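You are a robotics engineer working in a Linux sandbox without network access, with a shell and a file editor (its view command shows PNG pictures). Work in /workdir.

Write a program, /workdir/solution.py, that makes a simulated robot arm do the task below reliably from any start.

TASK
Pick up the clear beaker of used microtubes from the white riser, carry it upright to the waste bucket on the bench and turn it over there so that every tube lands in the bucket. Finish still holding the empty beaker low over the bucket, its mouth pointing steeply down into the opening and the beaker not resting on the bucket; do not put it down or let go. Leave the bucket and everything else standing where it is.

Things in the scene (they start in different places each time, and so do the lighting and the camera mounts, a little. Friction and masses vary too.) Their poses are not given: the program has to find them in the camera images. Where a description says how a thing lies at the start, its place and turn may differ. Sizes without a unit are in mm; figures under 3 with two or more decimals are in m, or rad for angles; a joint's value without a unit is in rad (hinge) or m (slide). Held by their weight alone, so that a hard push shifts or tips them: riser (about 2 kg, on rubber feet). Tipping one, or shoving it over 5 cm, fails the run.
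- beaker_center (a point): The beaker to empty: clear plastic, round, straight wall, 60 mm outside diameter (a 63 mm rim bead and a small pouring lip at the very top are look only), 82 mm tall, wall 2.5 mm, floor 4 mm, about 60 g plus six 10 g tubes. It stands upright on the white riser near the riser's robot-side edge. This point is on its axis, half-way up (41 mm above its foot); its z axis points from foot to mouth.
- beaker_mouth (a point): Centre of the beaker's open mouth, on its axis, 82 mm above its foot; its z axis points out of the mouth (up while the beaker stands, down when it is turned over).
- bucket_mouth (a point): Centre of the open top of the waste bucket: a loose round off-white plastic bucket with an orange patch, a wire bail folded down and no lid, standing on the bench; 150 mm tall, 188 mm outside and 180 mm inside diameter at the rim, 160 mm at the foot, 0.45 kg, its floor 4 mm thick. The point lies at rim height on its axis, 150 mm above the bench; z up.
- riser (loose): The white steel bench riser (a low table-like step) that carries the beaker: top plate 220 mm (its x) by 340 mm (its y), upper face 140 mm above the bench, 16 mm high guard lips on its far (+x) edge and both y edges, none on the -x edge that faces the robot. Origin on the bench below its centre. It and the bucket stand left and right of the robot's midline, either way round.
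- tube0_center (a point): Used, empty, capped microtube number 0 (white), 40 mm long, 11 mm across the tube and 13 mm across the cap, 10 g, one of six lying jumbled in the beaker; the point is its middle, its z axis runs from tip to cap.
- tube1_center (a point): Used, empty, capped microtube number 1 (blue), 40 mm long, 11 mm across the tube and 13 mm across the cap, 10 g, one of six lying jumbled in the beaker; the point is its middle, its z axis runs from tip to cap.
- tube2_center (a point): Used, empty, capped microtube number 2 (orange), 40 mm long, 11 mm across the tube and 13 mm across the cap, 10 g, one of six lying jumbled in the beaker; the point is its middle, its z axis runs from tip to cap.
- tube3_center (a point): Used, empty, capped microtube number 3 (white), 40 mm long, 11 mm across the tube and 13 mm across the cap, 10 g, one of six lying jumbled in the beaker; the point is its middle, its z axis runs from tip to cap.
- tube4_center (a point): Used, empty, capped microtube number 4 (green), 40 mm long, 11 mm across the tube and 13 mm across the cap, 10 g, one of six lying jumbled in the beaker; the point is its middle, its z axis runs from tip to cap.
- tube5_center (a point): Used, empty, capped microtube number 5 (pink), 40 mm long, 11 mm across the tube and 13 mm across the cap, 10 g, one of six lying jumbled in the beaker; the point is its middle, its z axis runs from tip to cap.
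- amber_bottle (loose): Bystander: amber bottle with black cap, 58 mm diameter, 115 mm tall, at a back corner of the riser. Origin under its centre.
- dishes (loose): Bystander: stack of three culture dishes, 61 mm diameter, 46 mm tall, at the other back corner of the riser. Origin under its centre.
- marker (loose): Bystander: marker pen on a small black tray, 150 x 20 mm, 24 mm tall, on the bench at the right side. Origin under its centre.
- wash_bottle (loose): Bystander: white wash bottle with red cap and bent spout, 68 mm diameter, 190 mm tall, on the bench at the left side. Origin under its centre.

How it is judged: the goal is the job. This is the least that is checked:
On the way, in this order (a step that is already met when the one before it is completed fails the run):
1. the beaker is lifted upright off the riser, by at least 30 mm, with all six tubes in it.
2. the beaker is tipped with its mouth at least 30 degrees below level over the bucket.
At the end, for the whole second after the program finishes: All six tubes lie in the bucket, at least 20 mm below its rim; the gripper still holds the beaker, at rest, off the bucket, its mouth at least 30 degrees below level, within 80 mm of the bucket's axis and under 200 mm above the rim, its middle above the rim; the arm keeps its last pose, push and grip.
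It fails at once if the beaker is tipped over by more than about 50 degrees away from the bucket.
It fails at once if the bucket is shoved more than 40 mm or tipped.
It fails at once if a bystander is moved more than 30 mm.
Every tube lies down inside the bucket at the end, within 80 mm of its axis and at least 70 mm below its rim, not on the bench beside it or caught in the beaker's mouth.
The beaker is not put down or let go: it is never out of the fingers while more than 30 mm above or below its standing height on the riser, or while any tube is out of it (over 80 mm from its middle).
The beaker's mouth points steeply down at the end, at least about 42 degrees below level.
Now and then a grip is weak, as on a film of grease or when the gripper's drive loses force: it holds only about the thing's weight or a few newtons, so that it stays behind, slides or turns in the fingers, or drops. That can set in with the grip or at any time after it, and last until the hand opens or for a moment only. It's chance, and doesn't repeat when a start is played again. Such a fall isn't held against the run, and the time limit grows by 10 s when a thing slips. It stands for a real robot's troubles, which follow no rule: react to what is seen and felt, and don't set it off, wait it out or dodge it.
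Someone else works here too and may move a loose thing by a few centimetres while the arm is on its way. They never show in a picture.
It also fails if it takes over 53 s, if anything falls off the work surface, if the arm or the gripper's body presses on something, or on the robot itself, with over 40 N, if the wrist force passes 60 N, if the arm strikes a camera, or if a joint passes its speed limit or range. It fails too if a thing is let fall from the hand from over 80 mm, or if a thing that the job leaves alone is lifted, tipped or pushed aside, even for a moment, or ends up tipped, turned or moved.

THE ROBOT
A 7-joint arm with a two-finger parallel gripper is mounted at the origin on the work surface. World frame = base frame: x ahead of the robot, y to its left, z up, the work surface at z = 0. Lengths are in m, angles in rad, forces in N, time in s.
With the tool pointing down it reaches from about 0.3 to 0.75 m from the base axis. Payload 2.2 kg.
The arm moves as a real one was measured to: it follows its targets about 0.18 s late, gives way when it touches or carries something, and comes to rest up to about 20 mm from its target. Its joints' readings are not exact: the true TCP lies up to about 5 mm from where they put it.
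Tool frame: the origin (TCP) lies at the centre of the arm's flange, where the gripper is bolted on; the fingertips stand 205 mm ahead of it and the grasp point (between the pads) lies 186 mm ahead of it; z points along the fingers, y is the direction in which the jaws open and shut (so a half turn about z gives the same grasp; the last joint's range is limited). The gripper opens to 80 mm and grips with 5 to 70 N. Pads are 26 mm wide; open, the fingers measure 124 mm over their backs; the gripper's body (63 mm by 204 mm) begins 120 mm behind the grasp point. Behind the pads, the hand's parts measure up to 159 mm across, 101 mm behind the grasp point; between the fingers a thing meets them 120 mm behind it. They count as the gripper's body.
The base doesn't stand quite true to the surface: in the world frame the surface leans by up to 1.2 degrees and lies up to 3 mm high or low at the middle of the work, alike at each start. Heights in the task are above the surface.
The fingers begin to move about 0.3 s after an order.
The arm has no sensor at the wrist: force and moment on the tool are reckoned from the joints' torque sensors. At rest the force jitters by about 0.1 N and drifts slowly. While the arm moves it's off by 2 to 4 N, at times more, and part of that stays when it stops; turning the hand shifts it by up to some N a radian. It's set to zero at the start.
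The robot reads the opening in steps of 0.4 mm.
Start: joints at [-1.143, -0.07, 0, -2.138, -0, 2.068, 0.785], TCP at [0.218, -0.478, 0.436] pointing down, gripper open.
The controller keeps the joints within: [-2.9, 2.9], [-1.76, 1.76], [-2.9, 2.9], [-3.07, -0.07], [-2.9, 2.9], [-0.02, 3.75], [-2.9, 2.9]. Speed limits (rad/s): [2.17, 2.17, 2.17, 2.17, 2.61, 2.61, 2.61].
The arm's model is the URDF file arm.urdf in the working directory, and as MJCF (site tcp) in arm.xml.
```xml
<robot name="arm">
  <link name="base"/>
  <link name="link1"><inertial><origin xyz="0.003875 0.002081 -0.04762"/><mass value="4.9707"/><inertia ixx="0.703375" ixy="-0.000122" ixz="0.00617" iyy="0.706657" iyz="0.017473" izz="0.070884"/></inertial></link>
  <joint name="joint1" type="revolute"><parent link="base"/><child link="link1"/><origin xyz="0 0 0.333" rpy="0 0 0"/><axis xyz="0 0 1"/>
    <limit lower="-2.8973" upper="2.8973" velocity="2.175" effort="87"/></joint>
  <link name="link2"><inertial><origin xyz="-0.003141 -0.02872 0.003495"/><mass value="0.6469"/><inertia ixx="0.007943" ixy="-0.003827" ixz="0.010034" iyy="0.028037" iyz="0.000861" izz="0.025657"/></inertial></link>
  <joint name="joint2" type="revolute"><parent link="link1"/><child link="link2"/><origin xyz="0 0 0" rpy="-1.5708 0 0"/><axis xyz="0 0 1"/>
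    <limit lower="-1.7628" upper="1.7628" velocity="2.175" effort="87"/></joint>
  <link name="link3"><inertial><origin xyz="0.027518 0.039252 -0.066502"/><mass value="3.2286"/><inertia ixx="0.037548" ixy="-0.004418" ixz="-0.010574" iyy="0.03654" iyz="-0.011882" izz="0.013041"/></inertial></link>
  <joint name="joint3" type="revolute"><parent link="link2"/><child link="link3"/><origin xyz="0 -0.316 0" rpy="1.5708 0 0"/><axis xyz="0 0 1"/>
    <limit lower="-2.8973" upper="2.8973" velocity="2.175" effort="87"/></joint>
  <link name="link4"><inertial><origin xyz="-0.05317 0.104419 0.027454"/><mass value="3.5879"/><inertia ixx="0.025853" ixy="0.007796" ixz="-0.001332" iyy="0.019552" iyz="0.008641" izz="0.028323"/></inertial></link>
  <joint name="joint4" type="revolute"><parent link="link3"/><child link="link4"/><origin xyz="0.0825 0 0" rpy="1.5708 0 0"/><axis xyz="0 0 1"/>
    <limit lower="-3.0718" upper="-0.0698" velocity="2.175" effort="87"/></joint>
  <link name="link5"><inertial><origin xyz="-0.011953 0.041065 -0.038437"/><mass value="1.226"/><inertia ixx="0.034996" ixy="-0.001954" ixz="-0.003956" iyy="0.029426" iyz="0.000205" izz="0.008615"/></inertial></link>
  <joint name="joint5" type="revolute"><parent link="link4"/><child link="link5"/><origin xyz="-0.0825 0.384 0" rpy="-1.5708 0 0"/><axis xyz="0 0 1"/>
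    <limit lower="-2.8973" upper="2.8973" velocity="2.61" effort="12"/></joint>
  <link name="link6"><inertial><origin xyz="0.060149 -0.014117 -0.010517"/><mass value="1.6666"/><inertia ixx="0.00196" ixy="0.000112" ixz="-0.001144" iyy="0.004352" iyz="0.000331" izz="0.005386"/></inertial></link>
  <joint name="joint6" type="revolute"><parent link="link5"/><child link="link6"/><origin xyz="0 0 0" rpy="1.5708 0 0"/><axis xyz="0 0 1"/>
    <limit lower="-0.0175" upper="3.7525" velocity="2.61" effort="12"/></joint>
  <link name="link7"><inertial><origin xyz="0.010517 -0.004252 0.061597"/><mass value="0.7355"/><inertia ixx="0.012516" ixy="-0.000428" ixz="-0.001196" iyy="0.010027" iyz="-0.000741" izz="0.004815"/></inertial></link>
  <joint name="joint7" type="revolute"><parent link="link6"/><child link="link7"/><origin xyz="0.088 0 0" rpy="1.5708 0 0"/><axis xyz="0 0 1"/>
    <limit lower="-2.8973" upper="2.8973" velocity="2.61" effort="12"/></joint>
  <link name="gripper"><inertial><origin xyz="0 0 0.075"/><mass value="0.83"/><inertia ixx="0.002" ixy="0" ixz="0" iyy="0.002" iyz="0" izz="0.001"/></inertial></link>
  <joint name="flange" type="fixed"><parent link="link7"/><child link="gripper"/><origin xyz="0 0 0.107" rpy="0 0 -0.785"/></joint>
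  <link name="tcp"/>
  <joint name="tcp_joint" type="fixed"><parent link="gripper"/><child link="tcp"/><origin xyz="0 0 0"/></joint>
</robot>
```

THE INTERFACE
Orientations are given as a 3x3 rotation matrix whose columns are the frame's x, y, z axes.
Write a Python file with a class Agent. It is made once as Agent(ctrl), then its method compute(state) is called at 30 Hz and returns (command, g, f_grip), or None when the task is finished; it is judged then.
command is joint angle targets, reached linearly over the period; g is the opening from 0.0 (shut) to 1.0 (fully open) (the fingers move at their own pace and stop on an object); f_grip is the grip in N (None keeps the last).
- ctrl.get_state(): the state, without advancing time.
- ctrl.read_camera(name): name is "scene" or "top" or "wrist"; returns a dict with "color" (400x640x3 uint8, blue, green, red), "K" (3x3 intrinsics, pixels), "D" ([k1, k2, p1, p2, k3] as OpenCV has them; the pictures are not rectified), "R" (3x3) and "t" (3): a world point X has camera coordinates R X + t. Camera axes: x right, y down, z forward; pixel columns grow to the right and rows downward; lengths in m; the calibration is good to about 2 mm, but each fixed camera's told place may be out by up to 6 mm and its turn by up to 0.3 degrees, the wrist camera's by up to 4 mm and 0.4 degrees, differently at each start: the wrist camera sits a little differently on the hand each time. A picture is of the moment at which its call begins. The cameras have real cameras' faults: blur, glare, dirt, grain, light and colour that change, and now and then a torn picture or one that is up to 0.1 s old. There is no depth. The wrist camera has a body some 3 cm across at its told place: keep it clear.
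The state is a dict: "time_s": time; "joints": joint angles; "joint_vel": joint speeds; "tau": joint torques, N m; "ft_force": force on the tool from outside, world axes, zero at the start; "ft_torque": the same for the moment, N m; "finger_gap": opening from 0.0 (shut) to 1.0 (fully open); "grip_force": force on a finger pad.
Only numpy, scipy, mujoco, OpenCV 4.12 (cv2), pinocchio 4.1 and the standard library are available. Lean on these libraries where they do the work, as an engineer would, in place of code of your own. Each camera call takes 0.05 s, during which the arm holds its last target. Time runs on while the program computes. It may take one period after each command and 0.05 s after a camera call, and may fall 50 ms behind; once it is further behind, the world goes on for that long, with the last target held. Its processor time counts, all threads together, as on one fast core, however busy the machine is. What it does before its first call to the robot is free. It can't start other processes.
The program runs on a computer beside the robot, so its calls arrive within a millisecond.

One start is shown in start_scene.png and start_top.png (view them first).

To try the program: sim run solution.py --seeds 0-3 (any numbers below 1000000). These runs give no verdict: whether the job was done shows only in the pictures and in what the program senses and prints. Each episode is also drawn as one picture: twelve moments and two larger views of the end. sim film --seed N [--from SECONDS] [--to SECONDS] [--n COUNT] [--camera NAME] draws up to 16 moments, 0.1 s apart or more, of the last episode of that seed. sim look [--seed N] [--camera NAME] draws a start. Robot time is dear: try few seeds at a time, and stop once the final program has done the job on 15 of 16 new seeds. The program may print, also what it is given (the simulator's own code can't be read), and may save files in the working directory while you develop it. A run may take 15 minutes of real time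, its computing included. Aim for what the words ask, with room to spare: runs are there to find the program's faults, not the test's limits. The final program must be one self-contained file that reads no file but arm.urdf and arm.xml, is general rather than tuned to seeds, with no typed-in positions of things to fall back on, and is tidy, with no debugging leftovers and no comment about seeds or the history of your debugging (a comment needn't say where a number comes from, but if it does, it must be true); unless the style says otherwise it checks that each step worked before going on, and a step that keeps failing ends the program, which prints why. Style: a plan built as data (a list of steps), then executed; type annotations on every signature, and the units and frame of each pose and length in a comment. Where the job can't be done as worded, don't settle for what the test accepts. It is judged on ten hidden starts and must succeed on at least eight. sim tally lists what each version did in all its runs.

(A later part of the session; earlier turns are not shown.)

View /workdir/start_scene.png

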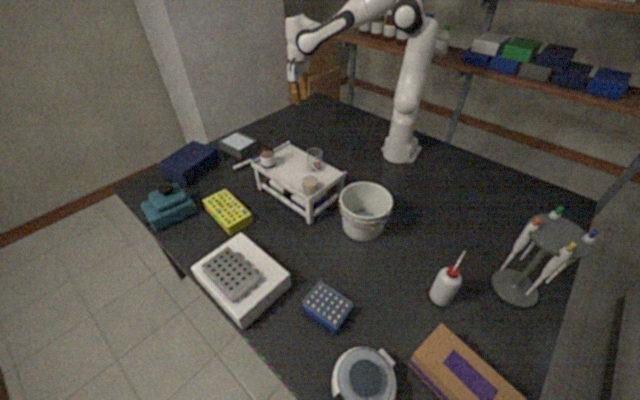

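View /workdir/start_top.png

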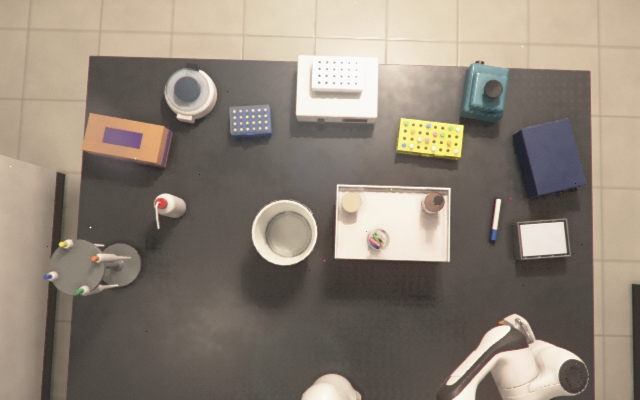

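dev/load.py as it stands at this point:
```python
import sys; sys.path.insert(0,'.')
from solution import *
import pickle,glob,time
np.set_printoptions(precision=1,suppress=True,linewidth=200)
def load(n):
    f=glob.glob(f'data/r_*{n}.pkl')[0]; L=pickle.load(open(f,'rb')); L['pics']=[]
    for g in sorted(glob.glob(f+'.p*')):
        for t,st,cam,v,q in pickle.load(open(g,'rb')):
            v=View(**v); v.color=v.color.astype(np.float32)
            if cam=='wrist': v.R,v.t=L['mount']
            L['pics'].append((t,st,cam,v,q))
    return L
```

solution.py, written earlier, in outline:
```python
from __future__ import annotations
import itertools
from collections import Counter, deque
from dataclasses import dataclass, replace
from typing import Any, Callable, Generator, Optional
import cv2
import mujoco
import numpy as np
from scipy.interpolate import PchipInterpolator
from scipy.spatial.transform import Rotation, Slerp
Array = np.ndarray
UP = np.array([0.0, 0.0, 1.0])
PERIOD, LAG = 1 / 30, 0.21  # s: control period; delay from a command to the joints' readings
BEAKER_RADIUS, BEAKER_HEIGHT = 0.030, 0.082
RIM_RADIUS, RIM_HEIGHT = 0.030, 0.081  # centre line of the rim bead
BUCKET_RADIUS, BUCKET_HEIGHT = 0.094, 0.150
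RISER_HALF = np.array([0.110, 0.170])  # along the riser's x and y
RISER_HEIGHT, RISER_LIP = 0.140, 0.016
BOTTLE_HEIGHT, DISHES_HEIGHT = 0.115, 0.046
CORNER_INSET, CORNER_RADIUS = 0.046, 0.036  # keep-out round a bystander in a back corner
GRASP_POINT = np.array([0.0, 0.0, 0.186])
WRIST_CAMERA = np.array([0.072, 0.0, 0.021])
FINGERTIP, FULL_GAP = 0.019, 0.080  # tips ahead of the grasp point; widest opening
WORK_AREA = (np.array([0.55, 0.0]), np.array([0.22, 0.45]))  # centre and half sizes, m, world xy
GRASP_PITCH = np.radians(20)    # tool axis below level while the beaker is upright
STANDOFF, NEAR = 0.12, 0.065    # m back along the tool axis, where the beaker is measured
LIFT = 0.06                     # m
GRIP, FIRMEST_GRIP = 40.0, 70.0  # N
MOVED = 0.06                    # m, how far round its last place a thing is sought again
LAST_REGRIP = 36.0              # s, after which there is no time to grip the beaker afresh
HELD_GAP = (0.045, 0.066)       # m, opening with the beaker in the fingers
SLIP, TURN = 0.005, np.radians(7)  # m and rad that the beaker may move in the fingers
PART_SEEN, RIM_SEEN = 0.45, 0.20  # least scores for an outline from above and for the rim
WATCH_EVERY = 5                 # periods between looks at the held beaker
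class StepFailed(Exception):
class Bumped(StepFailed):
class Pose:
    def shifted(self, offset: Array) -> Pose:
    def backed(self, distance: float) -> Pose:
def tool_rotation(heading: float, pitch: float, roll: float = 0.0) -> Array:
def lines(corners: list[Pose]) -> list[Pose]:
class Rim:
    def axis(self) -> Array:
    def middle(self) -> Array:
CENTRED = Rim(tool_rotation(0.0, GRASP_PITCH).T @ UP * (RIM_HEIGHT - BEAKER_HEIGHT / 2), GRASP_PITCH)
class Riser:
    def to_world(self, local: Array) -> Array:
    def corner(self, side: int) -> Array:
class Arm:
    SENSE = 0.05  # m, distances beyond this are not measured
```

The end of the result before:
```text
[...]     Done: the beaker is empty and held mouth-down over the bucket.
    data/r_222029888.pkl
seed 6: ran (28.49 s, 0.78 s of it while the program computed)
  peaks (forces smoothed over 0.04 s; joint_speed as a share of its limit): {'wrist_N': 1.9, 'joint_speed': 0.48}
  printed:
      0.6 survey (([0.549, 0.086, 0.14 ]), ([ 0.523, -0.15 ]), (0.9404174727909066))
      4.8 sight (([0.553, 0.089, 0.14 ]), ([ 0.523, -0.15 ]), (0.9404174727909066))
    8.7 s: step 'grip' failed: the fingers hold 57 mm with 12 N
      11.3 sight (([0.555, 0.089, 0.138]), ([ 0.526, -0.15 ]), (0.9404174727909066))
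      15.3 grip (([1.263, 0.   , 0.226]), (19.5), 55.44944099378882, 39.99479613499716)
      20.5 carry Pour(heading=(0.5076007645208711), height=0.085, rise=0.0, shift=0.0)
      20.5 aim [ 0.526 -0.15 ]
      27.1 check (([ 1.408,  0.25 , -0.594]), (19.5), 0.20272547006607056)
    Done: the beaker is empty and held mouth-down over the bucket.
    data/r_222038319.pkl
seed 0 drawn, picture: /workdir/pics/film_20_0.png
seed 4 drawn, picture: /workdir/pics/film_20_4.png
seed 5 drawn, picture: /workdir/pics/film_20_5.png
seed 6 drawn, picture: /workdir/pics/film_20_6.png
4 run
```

```bash
cd /workdir; cat > dev/t5.py <<'E'
from load import *
arm=Arm()
for n in sys.argv[1:]:
    L=load(n); print(n,[(round(t,1),e) for t,e in L['ev']])
    for t0,e in L['ev']:
        if e=='grip':
            print('  ',' '.join('%.0f/%.0f'%(s['finger_gap']*80,s['grip_force']) for s,_ in [l for l in L['log'] if t0<=l[0]['time_s']<t0+2.3][::2]))
E
python dev/t5.py 2052508 2047467 2029888 2038319
```

View /workdir/pics/film_20_6.png

```text
2052508 [(0.0, 'survey'), (0.7, 'reach'), (4.5, 'sight'), (5.1, 'close in'), (8.0, 'grip'), (11.2, 'sight'), (11.8, 'close in'), (14.8, 'grip'), (18.1, 'sight'), (18.6, 'close in'), (21.6, 'grip'), (22.6, 'lift'), (24.7, 'carry'), (29.5, 'aim'), (29.5, 'tip'), (31.7, 'aim again'), (31.7, 'pour'), (35.7, 'check')]
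   80/0 80/0 80/0 80/0 80/0 79/0 74/0 68/0 61/0 57/40 57/40 56/30 59/3 60/2 60/2 60/2 60/2 61/0 66/0 72/0 78/0 79/0 80/0 80/0 80/0 80/0 80/0 80/0 80/0 80/0 80/0 80/0 80/0
   80/0 80/0 80/0 80/0 80/0 79/0 74/0 68/0 61/0 56/40 56/40 56/30 59/3 60/2 60/2 60/2 60/2 61/0 66/0 72/0 78/0 79/0 80/0 80/0 80/0 80/0 80/0 80/0 80/0 80/0 80/0 80/0 80/0
   80/0 80/0 80/0 80/0 80/0 79/0 74/0 68/0 61/0 56/40 56/40 56/40 56/40 56/40 56/40 56/40 56/40 56/40 56/40 56/40 56/40 56/40 56/40 56/40 56/40 56/40 56/40
2047467 [(0.0, 'survey'), (0.6, 'reach'), (4.3, 'sight'), (4.8, 'close in'), (7.7, 'grip'), (10.7, 'sight'), (11.2, 'close in'), (14.2, 'grip'), (15.1, 'lift'), (17.2, 'carry'), (22.4, 'aim'), (22.4, 'tip'), (24.6, 'aim again'), (24.6, 'pour'), (28.7, 'check')]
   80/0 80/0 80/0 80/0 80/0 79/0 74/0 68/0 61/0 56/40 56/40 56/40 57/17 57/13 57/13 57/13 57/13 58/1 63/0 69/0 76/0 79/0 80/0 80/0 80/0 80/0 80/0 80/0 80/0 80/0 80/0 80/0 80/0
   80/0 80/0 80/0 80/0 80/0 79/0 74/0 68/0 61/0 55/40 55/40 55/40 55/40 55/40 55/40 55/40 55/40 55/40 55/40 55/40 55/40 55/40 55/40 55/40 55/40 55/40 55/40
2029888 [(0.0, 'survey'), (0.6, 'reach'), (4.2, 'sight'), (4.7, 'close in'), (7.6, 'grip'), (8.5, 'lift'), (10.6, 'carry'), (14.7, 'aim'), (14.7, 'tip'), (16.9, 'aim again'), (16.9, 'pour'), (21.0, 'check')]
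   80/0 80/0 80/0 80/0 80/0 79/0 74/0 68/0 61/0 57/40 57/40 57/40 57/40 57/40 57/40 57/40 57/40 57/40 57/40 57/40 57/40 57/40 57/40 57/40 57/40 57/40 57/40
2038319 [(0.0, 'survey'), (0.6, 'reach'), (4.3, 'sight'), (4.8, 'close in'), (7.8, 'grip'), (10.8, 'sight'), (11.3, 'close in'), (14.4, 'grip'), (15.3, 'lift'), (17.4, 'carry'), (20.5, 'aim'), (20.5, 'tip'), (22.7, 'aim again'), (22.7, 'pour'), (26.6, 'check')]
   80/0 80/0 80/0 80/0 80/0 79/0 74/0 68/0 61/0 56/40 56/40 56/40 57/12 58/5 58/5 58/5 58/5 59/0 64/0 70/0 76/0 79/0 80/0 80/0 80/0 80/0 80/0 80/0 80/0 80/0 80/0 80/0 80/0
   80/0 80/0 80/0 80/0 80/0 79/0 74/0 68/0 61/0 55/40 55/40 55/40 55/40 55/40 55/40 55/40 55/40 55/40 55/40 55/40 55/40 55/40 55/40 55/40 55/40 55/40 55/40
```

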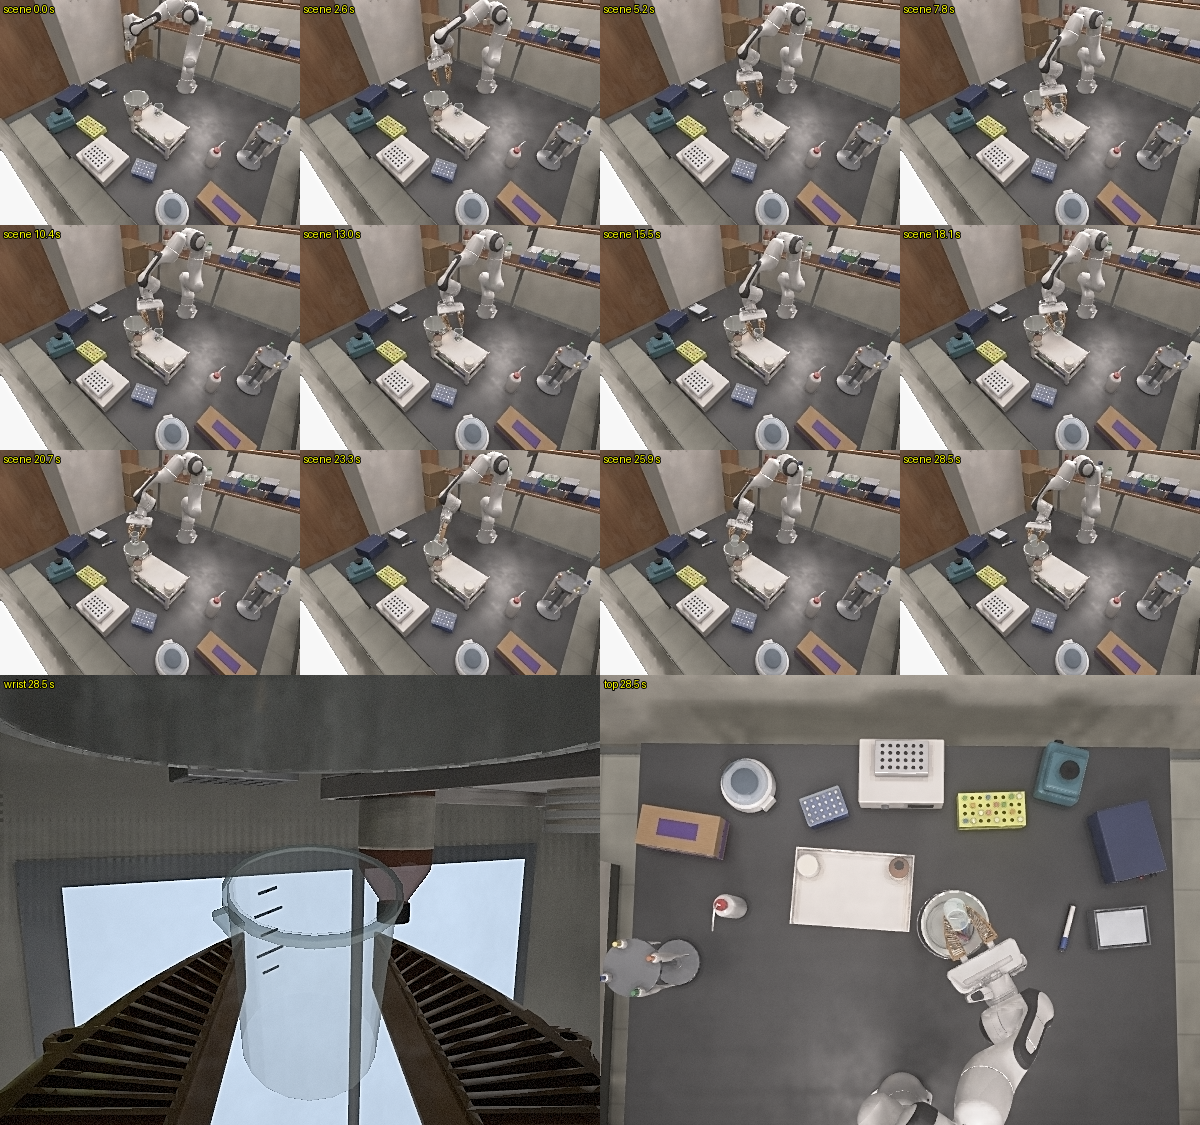

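```bash
cd /workdir; cat > dev/t6.py <<'E'
from load import *
arm=Arm(); rows=[]
for n in sys.argv[1:]:
    L=load(n); print(n)
    print(' '.join('%.1f:%s%.0f/%.0f/%.2f'%(t,'' if ok else 'LOST',1000*Rim(c,p).middle[0],np.degrees(p),sc) for t,st,ok,c,p,sc,f,g,r in L['trk']))
    t0=[t for t,e in L['ev'] if e=='lift'][-1]; F=[s['grip_force'] for s,_ in L['log'] if s['time_s']>t0]; print('force',min(F),max(F))
    print('bucket',['%.2f'%find_bucket(v,*WORK_AREA)[1] for t,st,cam,v,q in L['pics'] if cam=='top'],'riser',['%.2f'%find_riser(v,*WORK_AREA)[1] for t,st,cam,v,q in L['pics'] if cam=='top'])
    P=[p for p in L['pics'] if p[2]=='wrist' and p[1] in('pour','check')]
    P=P[2:12:2]+[P[-4],P[-1]]
    rows.append(np.hstack([(balanced(p[3])[120:400,200:440]*160).clip(0,255).astype(np.uint8) for p in P]))
cv2.imwrite('pics/W.png',np.vstack(rows))
E
python dev/t6.py 2052508 2047467 2029888 2038319; sim film --seed 5 --from 17 --to 20 --n 16 --camera top
```

View /workdir/pics/W.png

```text
2052508
22.6:0/18/0.38 22.6:0/18/0.37 22.6:0/18/0.38 22.9:0/18/0.37 23.1:0/18/0.38 23.4:0/18/0.38 23.6:0/18/0.37 23.8:0/18/0.38 24.0:0/18/0.36 24.2:0/18/0.36 24.3:0/18/0.35 24.5:0/18/0.34 24.7:0/18/0.34 24.7:0/18/0.34 25.2:0/18/0.34 25.4:0/18/0.34 25.7:-3/22/0.36 25.9:-3/22/0.29 26.1:-3/22/0.30 26.3:-2/20/0.39 26.5:-2/20/0.32 26.7:-2/20/0.32 27.0:-2/20/0.32 27.2:-2/20/0.29 27.4:-2/20/0.29 27.6:-2/20/0.26 27.8:-2/20/0.25 28.0:-2/20/0.32 28.3:-2/20/0.30 28.5:-2/20/0.33 28.7:-2/20/0.30 28.8:-2/20/0.30 29.0:-2/20/0.30 29.2:-2/20/0.32 29.5:-2/20/0.33 29.8:-2/20/0.33 30.0:-2/20/0.33 30.3:-2/20/0.31 30.5:-2/20/0.24 30.7:-2/20/0.26 30.9:LOST-2/20/0.26 31.1:LOST-2/20/0.26 31.3:-2/20/0.21 31.6:-2/20/0.22 31.7:-2/20/0.23 32.0:-2/20/0.23 32.3:-2/20/0.22 32.5:-2/20/0.22 32.7:-2/20/0.23 32.9:-2/20/0.23 33.1:-2/20/0.21 33.3:-2/20/0.20 33.6:LOST-2/20/0.20 33.8:-6/25/0.30 34.0:LOST-6/25/0.30 34.2:-3/21/0.29 34.4:-3/21/0.35 34.6:-3/21/0.34 34.9:-3/21/0.33 35.1:-3/21/0.34 35.3:-3/21/0.35 36.2:-3/21/0.35
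force 8.50173301412724 70.00603223161306
bucket ['0.86', '0.87', '0.87', '0.87', '0.87', '0.66', '0.72'] riser ['0.77', '0.68', '0.69', '0.70', '0.60', '0.77', '0.77']
2047467
15.1:1/20/0.39 15.1:1/20/0.39 15.1:1/20/0.39 15.4:1/20/0.39 15.6:1/20/0.39 15.8:1/20/0.39 16.1:1/20/0.36 16.3:1/20/0.30 16.5:1/20/0.27 16.7:1/20/0.26 16.8:1/20/0.26 17.0:1/20/0.26 17.2:1/20/0.26 17.2:1/20/0.26 17.7:1/20/0.26 18.0:1/20/0.26 18.2:1/20/0.23 18.4:1/20/0.20 18.6:LOST1/20/0.20 18.8:1/20/0.22 19.0:1/20/0.24 19.3:1/20/0.24 19.5:1/20/0.28 19.7:1/20/0.34 19.9:1/20/0.39 20.1:1/20/0.40 20.3:1/20/0.41 20.6:1/20/0.41 20.8:1/20/0.40 21.0:1/20/0.41 21.2:1/20/0.40 21.4:1/20/0.39 21.6:1/20/0.38 21.9:1/20/0.38 22.0:1/20/0.38 22.2:1/20/0.37 22.4:1/20/0.37 22.8:1/20/0.37 23.0:1/20/0.38 23.2:1/20/0.38 23.5:1/20/0.37 23.7:1/20/0.37 23.9:1/20/0.38 24.1:1/20/0.37 24.3:1/20/0.36 24.5:1/20/0.36 24.6:1/20/0.36 25.0:1/20/0.35 25.2:1/20/0.35 25.4:1/20/0.35 25.6:1/20/0.35 25.9:1/20/0.35 26.1:1/20/0.33 26.3:1/20/0.33 26.5:1/20/0.33 26.7:1/20/0.28 26.9:1/20/0.34 27.2:1/20/0.37 27.4:1/20/0.37 27.6:1/20/0.39 27.8:1/20/0.40 28.0:1/20/0.40 28.2:1/20/0.40 28.5:1/20/0.40 29.2:1/20/0.41
force 39.98367073287001 39.99905709657796
bucket ['0.87', '0.88', '0.88', '0.87', '0.66', '0.70'] riser ['0.86', '0.76', '0.77', '0.68', '0.86', '0.85']
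2029888
8.5:1/19/0.46 8.5:1/19/0.46 8.5:1/19/0.46 8.8:1/19/0.46 9.1:1/19/0.46 9.3:1/19/0.44 9.5:1/19/0.45 9.7:1/19/0.44 9.9:1/19/0.42 10.2:1/19/0.40 10.2:1/19/0.39 10.4:1/19/0.39 10.6:1/19/0.39 10.6:1/19/0.40 11.2:1/19/0.40 11.4:1/19/0.41 11.6:1/19/0.44 11.8:1/19/0.37 12.0:1/19/0.31 12.2:1/19/0.35 12.4:1/19/0.41 12.7:1/19/0.34 12.9:1/19/0.40 13.1:1/19/0.40 13.3:1/19/0.42 13.5:1/19/0.40 13.8:1/19/0.39 14.0:1/19/0.39 14.2:1/19/0.37 14.4:1/19/0.38 14.5:1/19/0.38 14.7:1/19/0.38 15.1:1/19/0.38 15.3:1/19/0.38 15.5:1/19/0.38 15.7:1/19/0.40 15.9:1/19/0.39 16.1:1/19/0.39 16.4:1/19/0.38 16.6:1/19/0.36 16.8:1/19/0.36 16.9:1/19/0.36 17.2:1/19/0.38 17.5:1/19/0.38 17.7:1/19/0.36 17.9:1/19/0.36 18.1:1/19/0.34 18.3:1/19/0.33 18.6:1/19/0.33 18.8:1/19/0.34 19.0:1/19/0.34 19.2:1/19/0.28 19.4:1/19/0.39 19.6:1/19/0.38 19.9:1/20/0.42 20.1:1/20/0.38 20.3:1/20/0.37 20.5:1/20/0.36 20.7:1/20/0.37 21.5:1/20/0.37
force 39.99074247898534 39.994902829639614
bucket ['0.84', '0.84', '0.84', '0.62', '0.55'] riser ['0.86', '0.84', '0.70', '0.86', '0.86']
2038319
15.3:1/20/0.44 15.3:1/20/0.41 15.3:1/20/0.45 15.6:1/20/0.40 15.8:1/20/0.41 16.1:1/20/0.44 16.3:1/20/0.45 16.5:1/20/0.30 16.7:1/20/0.32 16.9:1/20/0.36 17.0:1/20/0.32 17.2:1/22/0.29 17.4:1/22/0.38 17.4:1/22/0.29 17.9:1/22/0.38 18.1:1/22/0.40 18.4:1/22/0.31 18.6:1/22/0.30 18.8:1/22/0.34 19.0:1/20/0.37 19.2:1/20/0.41 19.4:1/20/0.37 19.7:1/20/0.40 19.8:1/20/0.37 20.0:1/20/0.38 20.2:1/20/0.39 20.5:1/20/0.37 20.8:1/20/0.32 21.0:1/20/0.35 21.3:1/20/0.38 21.5:1/20/0.32 21.7:1/20/0.30 21.9:1/20/0.37 22.1:1/20/0.33 22.3:1/20/0.36 22.6:1/20/0.33 22.7:1/20/0.31 23.0:1/20/0.32 23.3:1/20/0.33 23.5:1/20/0.31 23.7:1/20/0.27 23.9:LOST1/20/0.27 24.1:LOST1/20/0.27 24.3:LOST1/20/0.27 24.6:LOST1/20/0.27 24.8:LOST1/20/0.27 25.0:LOST1/20/0.27 25.2:LOST1/20/0.27 25.4:LOST1/20/0.27 25.6:LOST1/20/0.27 25.9:1/20/0.26 26.1:1/20/0.29 26.3:1/20/0.23 27.1:1/20/0.20
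force 39.98866570007522 39.998477700864896
bucket ['0.86', '0.72', '0.67', '0.52', '0.74', '0.70'] riser ['0.86', '0.86', '0.86', '0.75', '0.86', '0.86']
picture: /workdir/pics/part_1_5.png
```

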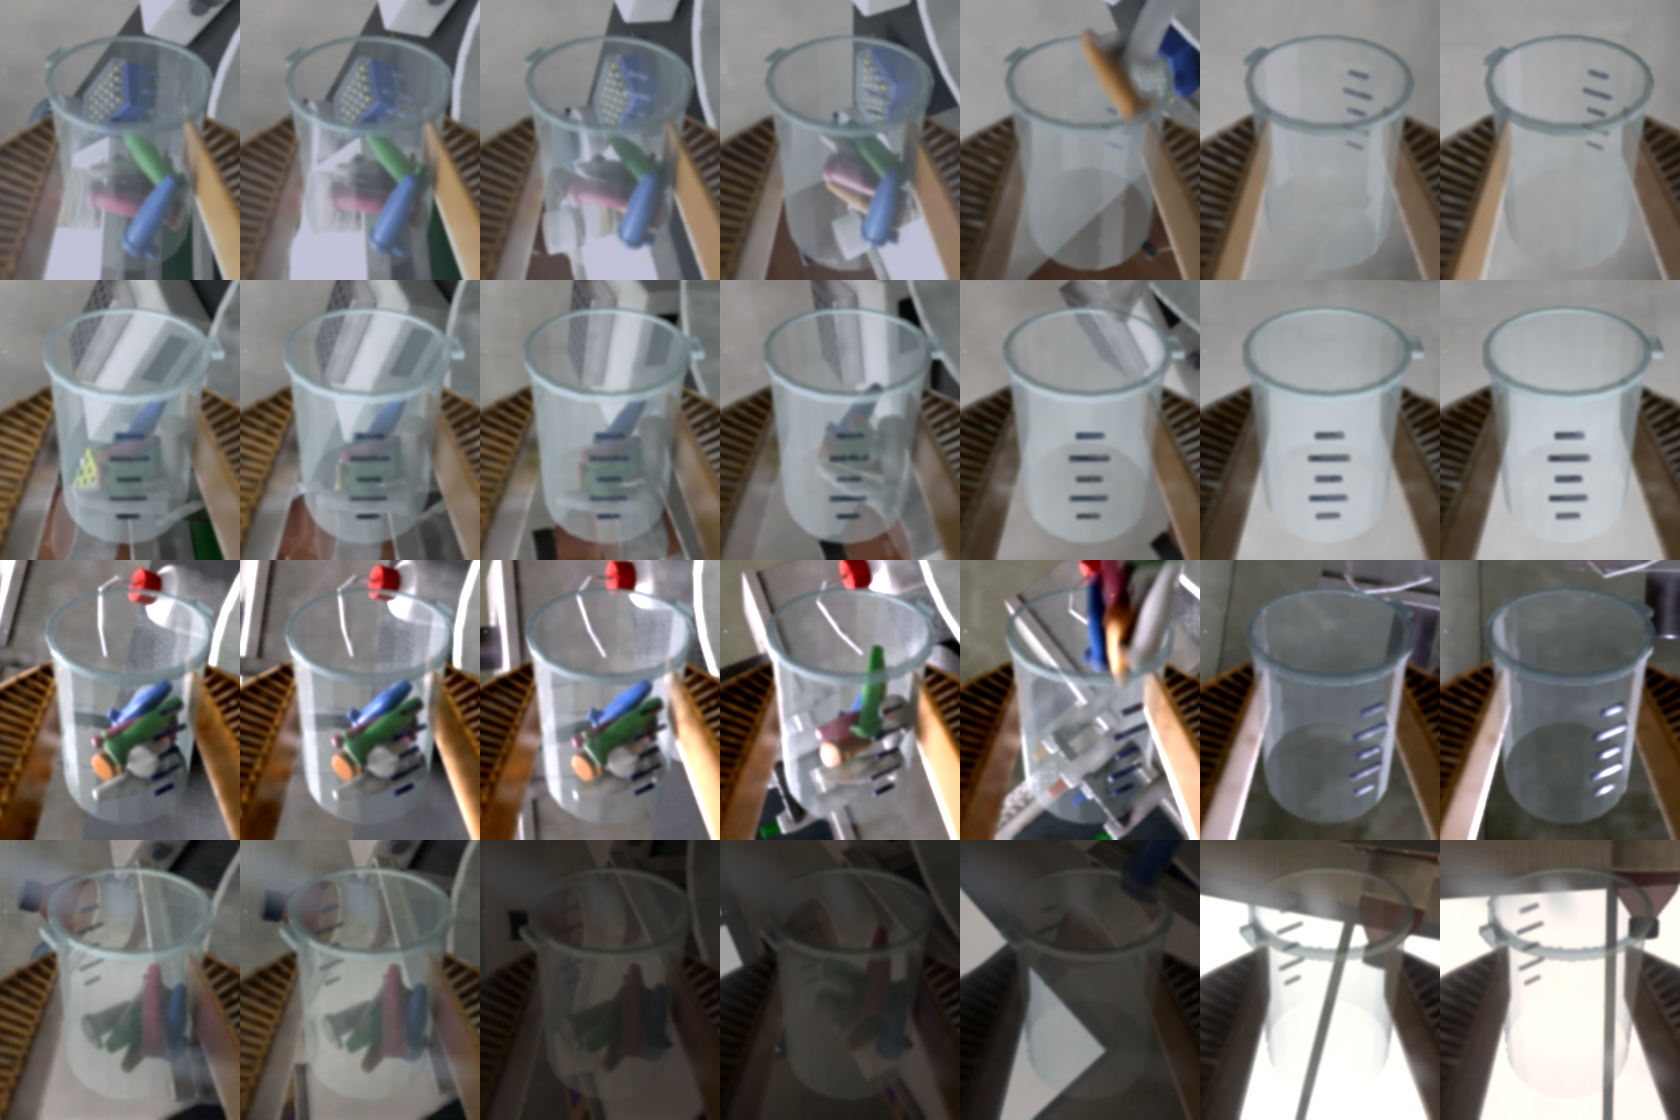

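```bash
cd /workdir; cat > dev/t7.py <<'E'
from load import *
import solution as S
arm=Arm()
def v2(view,mix):
    color=cv2.GaussianBlur(view.color,(0,0),1.3)
    few=color[::8,::8].reshape(-1,3); m=few.min(1); lo,hi=np.percentile(m,[45,75]); few=few[(m>=lo)&(m<=hi)]
    level=color/(np.median(few,0)+1)
    teal=(level[...,0]+level[...,1])/2-level[...,2]
    if mix: teal/= (1-mix)+mix*np.maximum(level[...,1],1)
    thin=np.minimum(cv2.morphologyEx(teal,cv2.MORPH_TOPHAT,np.ones((15,15)))/.07,1)
    return cv2.GaussianBlur(thin,(0,0),1.5)-cv2.blur(thin,(21,21))
def blobs(view,held):
    h,y=np.meshgrid(np.linspace(-.078,0,79),np.linspace(-.019,.019,39),indexing='ij')
    level=np.log(view.color+10); level=cv2.medianBlur(view.color.astype(np.uint8),15).astype(np.float32); level=np.log(level+10)
    d=cv2.GaussianBlur(level,(0,0),2)-cv2.GaussianBlur(level,(0,0),8)
    return view.sample(held.centre+h[...,None]*held.axis+y[...,None]*np.array([0,1,0]),d)
out=[]
for n in sys.argv[1:]:
    L=load(n); W=[p for p in L['pics'] if p[2]=='wrist' and p[1] in('lift','carry','tip','pour','check')]
    for name,fn in (('old',rim_ridges),('mid',lambda v:v2(v,0)),('mix',lambda v:v2(v,1))):
        R=[fit_rim(p[3],fn(p[3]),CENTRED,np.array([.009,.002,.004,.07])) for p in W]
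        sc=np.array([r.score for r in R]); x=np.array([r.middle for r in R])*1000
        print(n,name,'score min %.2f p10 %.2f med %.2f'%(sc.min(),np.percentile(sc,10),np.median(sc)),'std',x.std(0),'pitch %.1f'%np.degrees(np.std([r.pitch for r in R])))
    held=R[-1]; P=[p for p in W if p[1] in('tip','pour','check')]; q7=np.array([p[4][6] for p in P]); roll=np.degrees(q7-q7[-1])+180
    row=[]
    for a,b in ((10,40),(40,70),(70,100),(140,180),(155,180)):
        A,B=(blobs(P[np.abs(roll-r).argmin()][3],held) for r in (a,b))
        c=np.sqrt(np.maximum((A*B).mean(2),0)); print('   ',a,b,[(c>t).sum() for t in (.03,.05,.08)],end=''); row.append(cv2.resize((c*1500).clip(0,255).astype(np.uint8)[::-1],None,fx=3,fy=3))
    print(); out.append(np.hstack(row))
    for (t0,e),(t1,_) in zip(L['ev'],L['ev'][1:]):
        F=np.array([s['ft_force'] for s,_ in L['log'] if t0<=s['time_s']<=t1]); 
        if e in('reach','close in','lift','carry','pour'): print(e,'%.1f'%np.linalg.norm(F-F[0],axis=1).max(),end='; ')
    print([ '%.1f:%.0f'%(s['time_s'],s['grip_force']) for s,_ in L['log'] if s['time_s']>W[0][0] and s['grip_force']<35])
cv2.imwrite('pics/W.png',np.vstack(out))
E
python dev/t7.py 2052508 2047467 2029888 2038319 | sed 's/np.int64//g'
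```

View /workdir/pics/W.png

```text
2052508 old score min 0.20 p10 0.23 med 0.33 std [1.3 0.7 3.7] pitch 1.2
2052508 mid score min 0.21 p10 0.25 med 0.35 std [1.2 0.6 3.5] pitch 1.2
2052508 mix score min 0.20 p10 0.25 med 0.30 std [1.3 0.8 3.8] pitch 1.1
    10 40 [(2031), (1406), (571)]    40 70 [(1294), (750), (187)]    70 100 [(1081), (649), (302)]    140 180 [(258), (75), (0)]    155 180 [(381), (142), (14)]
reach 9.5; close in 1.9; close in 2.7; close in 2.5; lift 2.7; carry 2.6; pour 9.9; ['25.6:22', '25.7:9']
2047467 old score min 0.21 p10 0.26 med 0.37 std [0.2 0.2 1.1] pitch 0.8
2047467 mid score min 0.22 p10 0.27 med 0.39 std [0.3 0.2 1.3] pitch 0.9
2047467 mix score min 0.14 p10 0.16 med 0.29 std [0.6 0.5 2.2] pitch 1.6
    10 40 [(1746), (1098), (513)]    40 70 [(1354), (673), (180)]    70 100 [(698), (229), (33)]    140 180 [(432), (121), (78)]    155 180 [(433), (133), (86)]
reach 6.4; close in 1.8; close in 1.8; lift 3.0; carry 3.1; pour 5.3; []
2029888 old score min 0.32 p10 0.35 med 0.39 std [0.3 0.3 1.8] pitch 0.8
2029888 mid score min 0.31 p10 0.34 med 0.37 std [0.3 0.3 1.8] pitch 0.7
2029888 mix score min 0.30 p10 0.33 med 0.39 std [0.4 0.3 2.3] pitch 1.0
    10 40 [(1669), (1313), (803)]    40 70 [(1809), (1301), (745)]    70 100 [(1091), (722), (399)]    140 180 [(567), (114), (0)]    155 180 [(425), (41), (0)]
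reach 9.6; close in 1.6; lift 2.4; carry 4.0; pour 4.2; []
2038319 old score min 0.09 p10 0.12 med 0.34 std [0.4 0.5 2.2] pitch 0.8
2038319 mid score min 0.20 p10 0.30 med 0.38 std [0.5 0.6 3.2] pitch 1.0
2038319 mix score min 0.17 p10 0.21 med 0.27 std [0.4 0.2 1.7] pitch 1.1
    10 40 [(1244), (596), (255)]    40 70 [(811), (394), (59)]    70 100 [(1376), (706), (157)]    140 180 [(421), (189), (49)]    155 180 [(567), (380), (255)]
reach 5.2; close in 2.3; close in 2.7; lift 3.2; carry 1.9; pour 7.6; []
```

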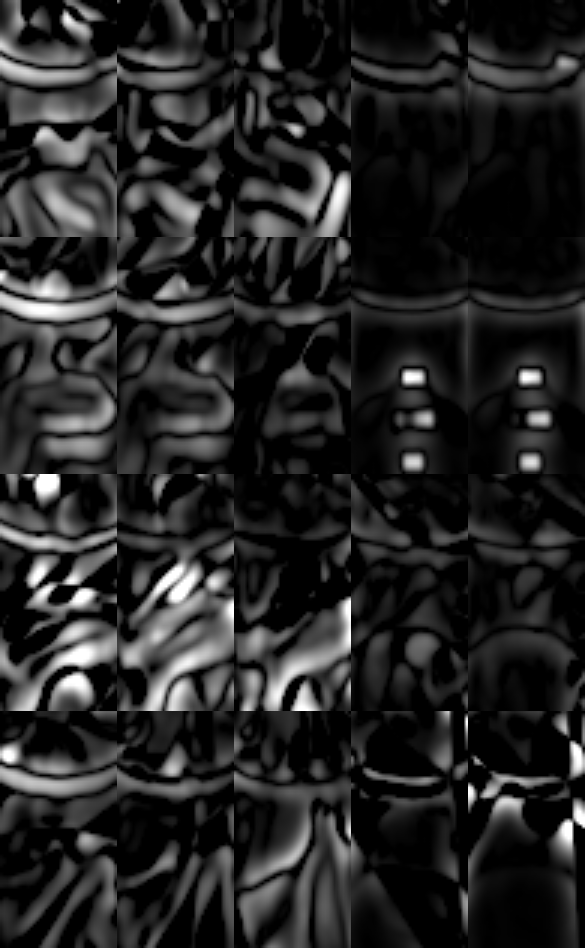

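```bash
cd /workdir; cat > dev/t8.py <<'E'
from load import *
def blobs(view,held):
    h,y=np.meshgrid(np.linspace(-.078,0,79),np.linspace(-.021,.021,43),indexing='ij')
    level=cv2.medianBlur(view.color.astype(np.uint8),17).astype(np.float32)
    p=np.log(view.sample(held.centre+h[...,None]*held.axis+y[...,None]*np.array([0,1,0]),level)+10)
    p-=p.mean(2,keepdims=True); return p-np.median(p,(0,1))
out=[]
for n in sys.argv[1:]:
    L=load(n); W=[p for p in L['pics'] if p[2]=='wrist' and p[1] in('tip','pour','check')]
    held=Rim(*L['trk'][-1][3:5]); P=W; q7=np.array([p[4][6] for p in P]); roll=np.degrees(q7-q7[-1])+180
    row=[]
    for a,b in ((10,40),(40,70),(70,100),(140,180),(155,180)):
        A,B=(blobs(P[np.abs(roll-r).argmin()][3],held) for r in (a,b))
        c=np.minimum(np.linalg.norm(A,axis=2),np.linalg.norm(B,axis=2))*((A*B).sum(2)>0); print('   ',a,b,[int((c>t).sum()) for t in (.07,.1,.15)],end=''); row.append(cv2.resize((c*1000).clip(0,255).astype(np.uint8)[::-1],None,fx=3,fy=3))
    print(); out.append(np.hstack(row))
cv2.imwrite('pics/W.png',np.vstack(out))
E
python dev/t8.py 2052508 2047467 2029888 2038319
```

View /workdir/pics/W.png

```text
    10 40 [832, 689, 421]    40 70 [306, 218, 131]    70 100 [665, 479, 239]    140 180 [3, 0, 0]    155 180 [2, 0, 0]
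    10 40 [461, 236, 63]    40 70 [250, 106, 20]    70 100 [50, 24, 0]    140 180 [0, 0, 0]    155 180 [0, 0, 0]
    10 40 [1014, 877, 659]    40 70 [1286, 1071, 814]    70 100 [648, 543, 359]    140 180 [0, 0, 0]    155 180 [0, 0, 0]
    10 40 [491, 317, 140]    40 70 [380, 273, 85]    70 100 [549, 320, 15]    140 180 [2, 0, 0]    155 180 [91, 0, 0]
```

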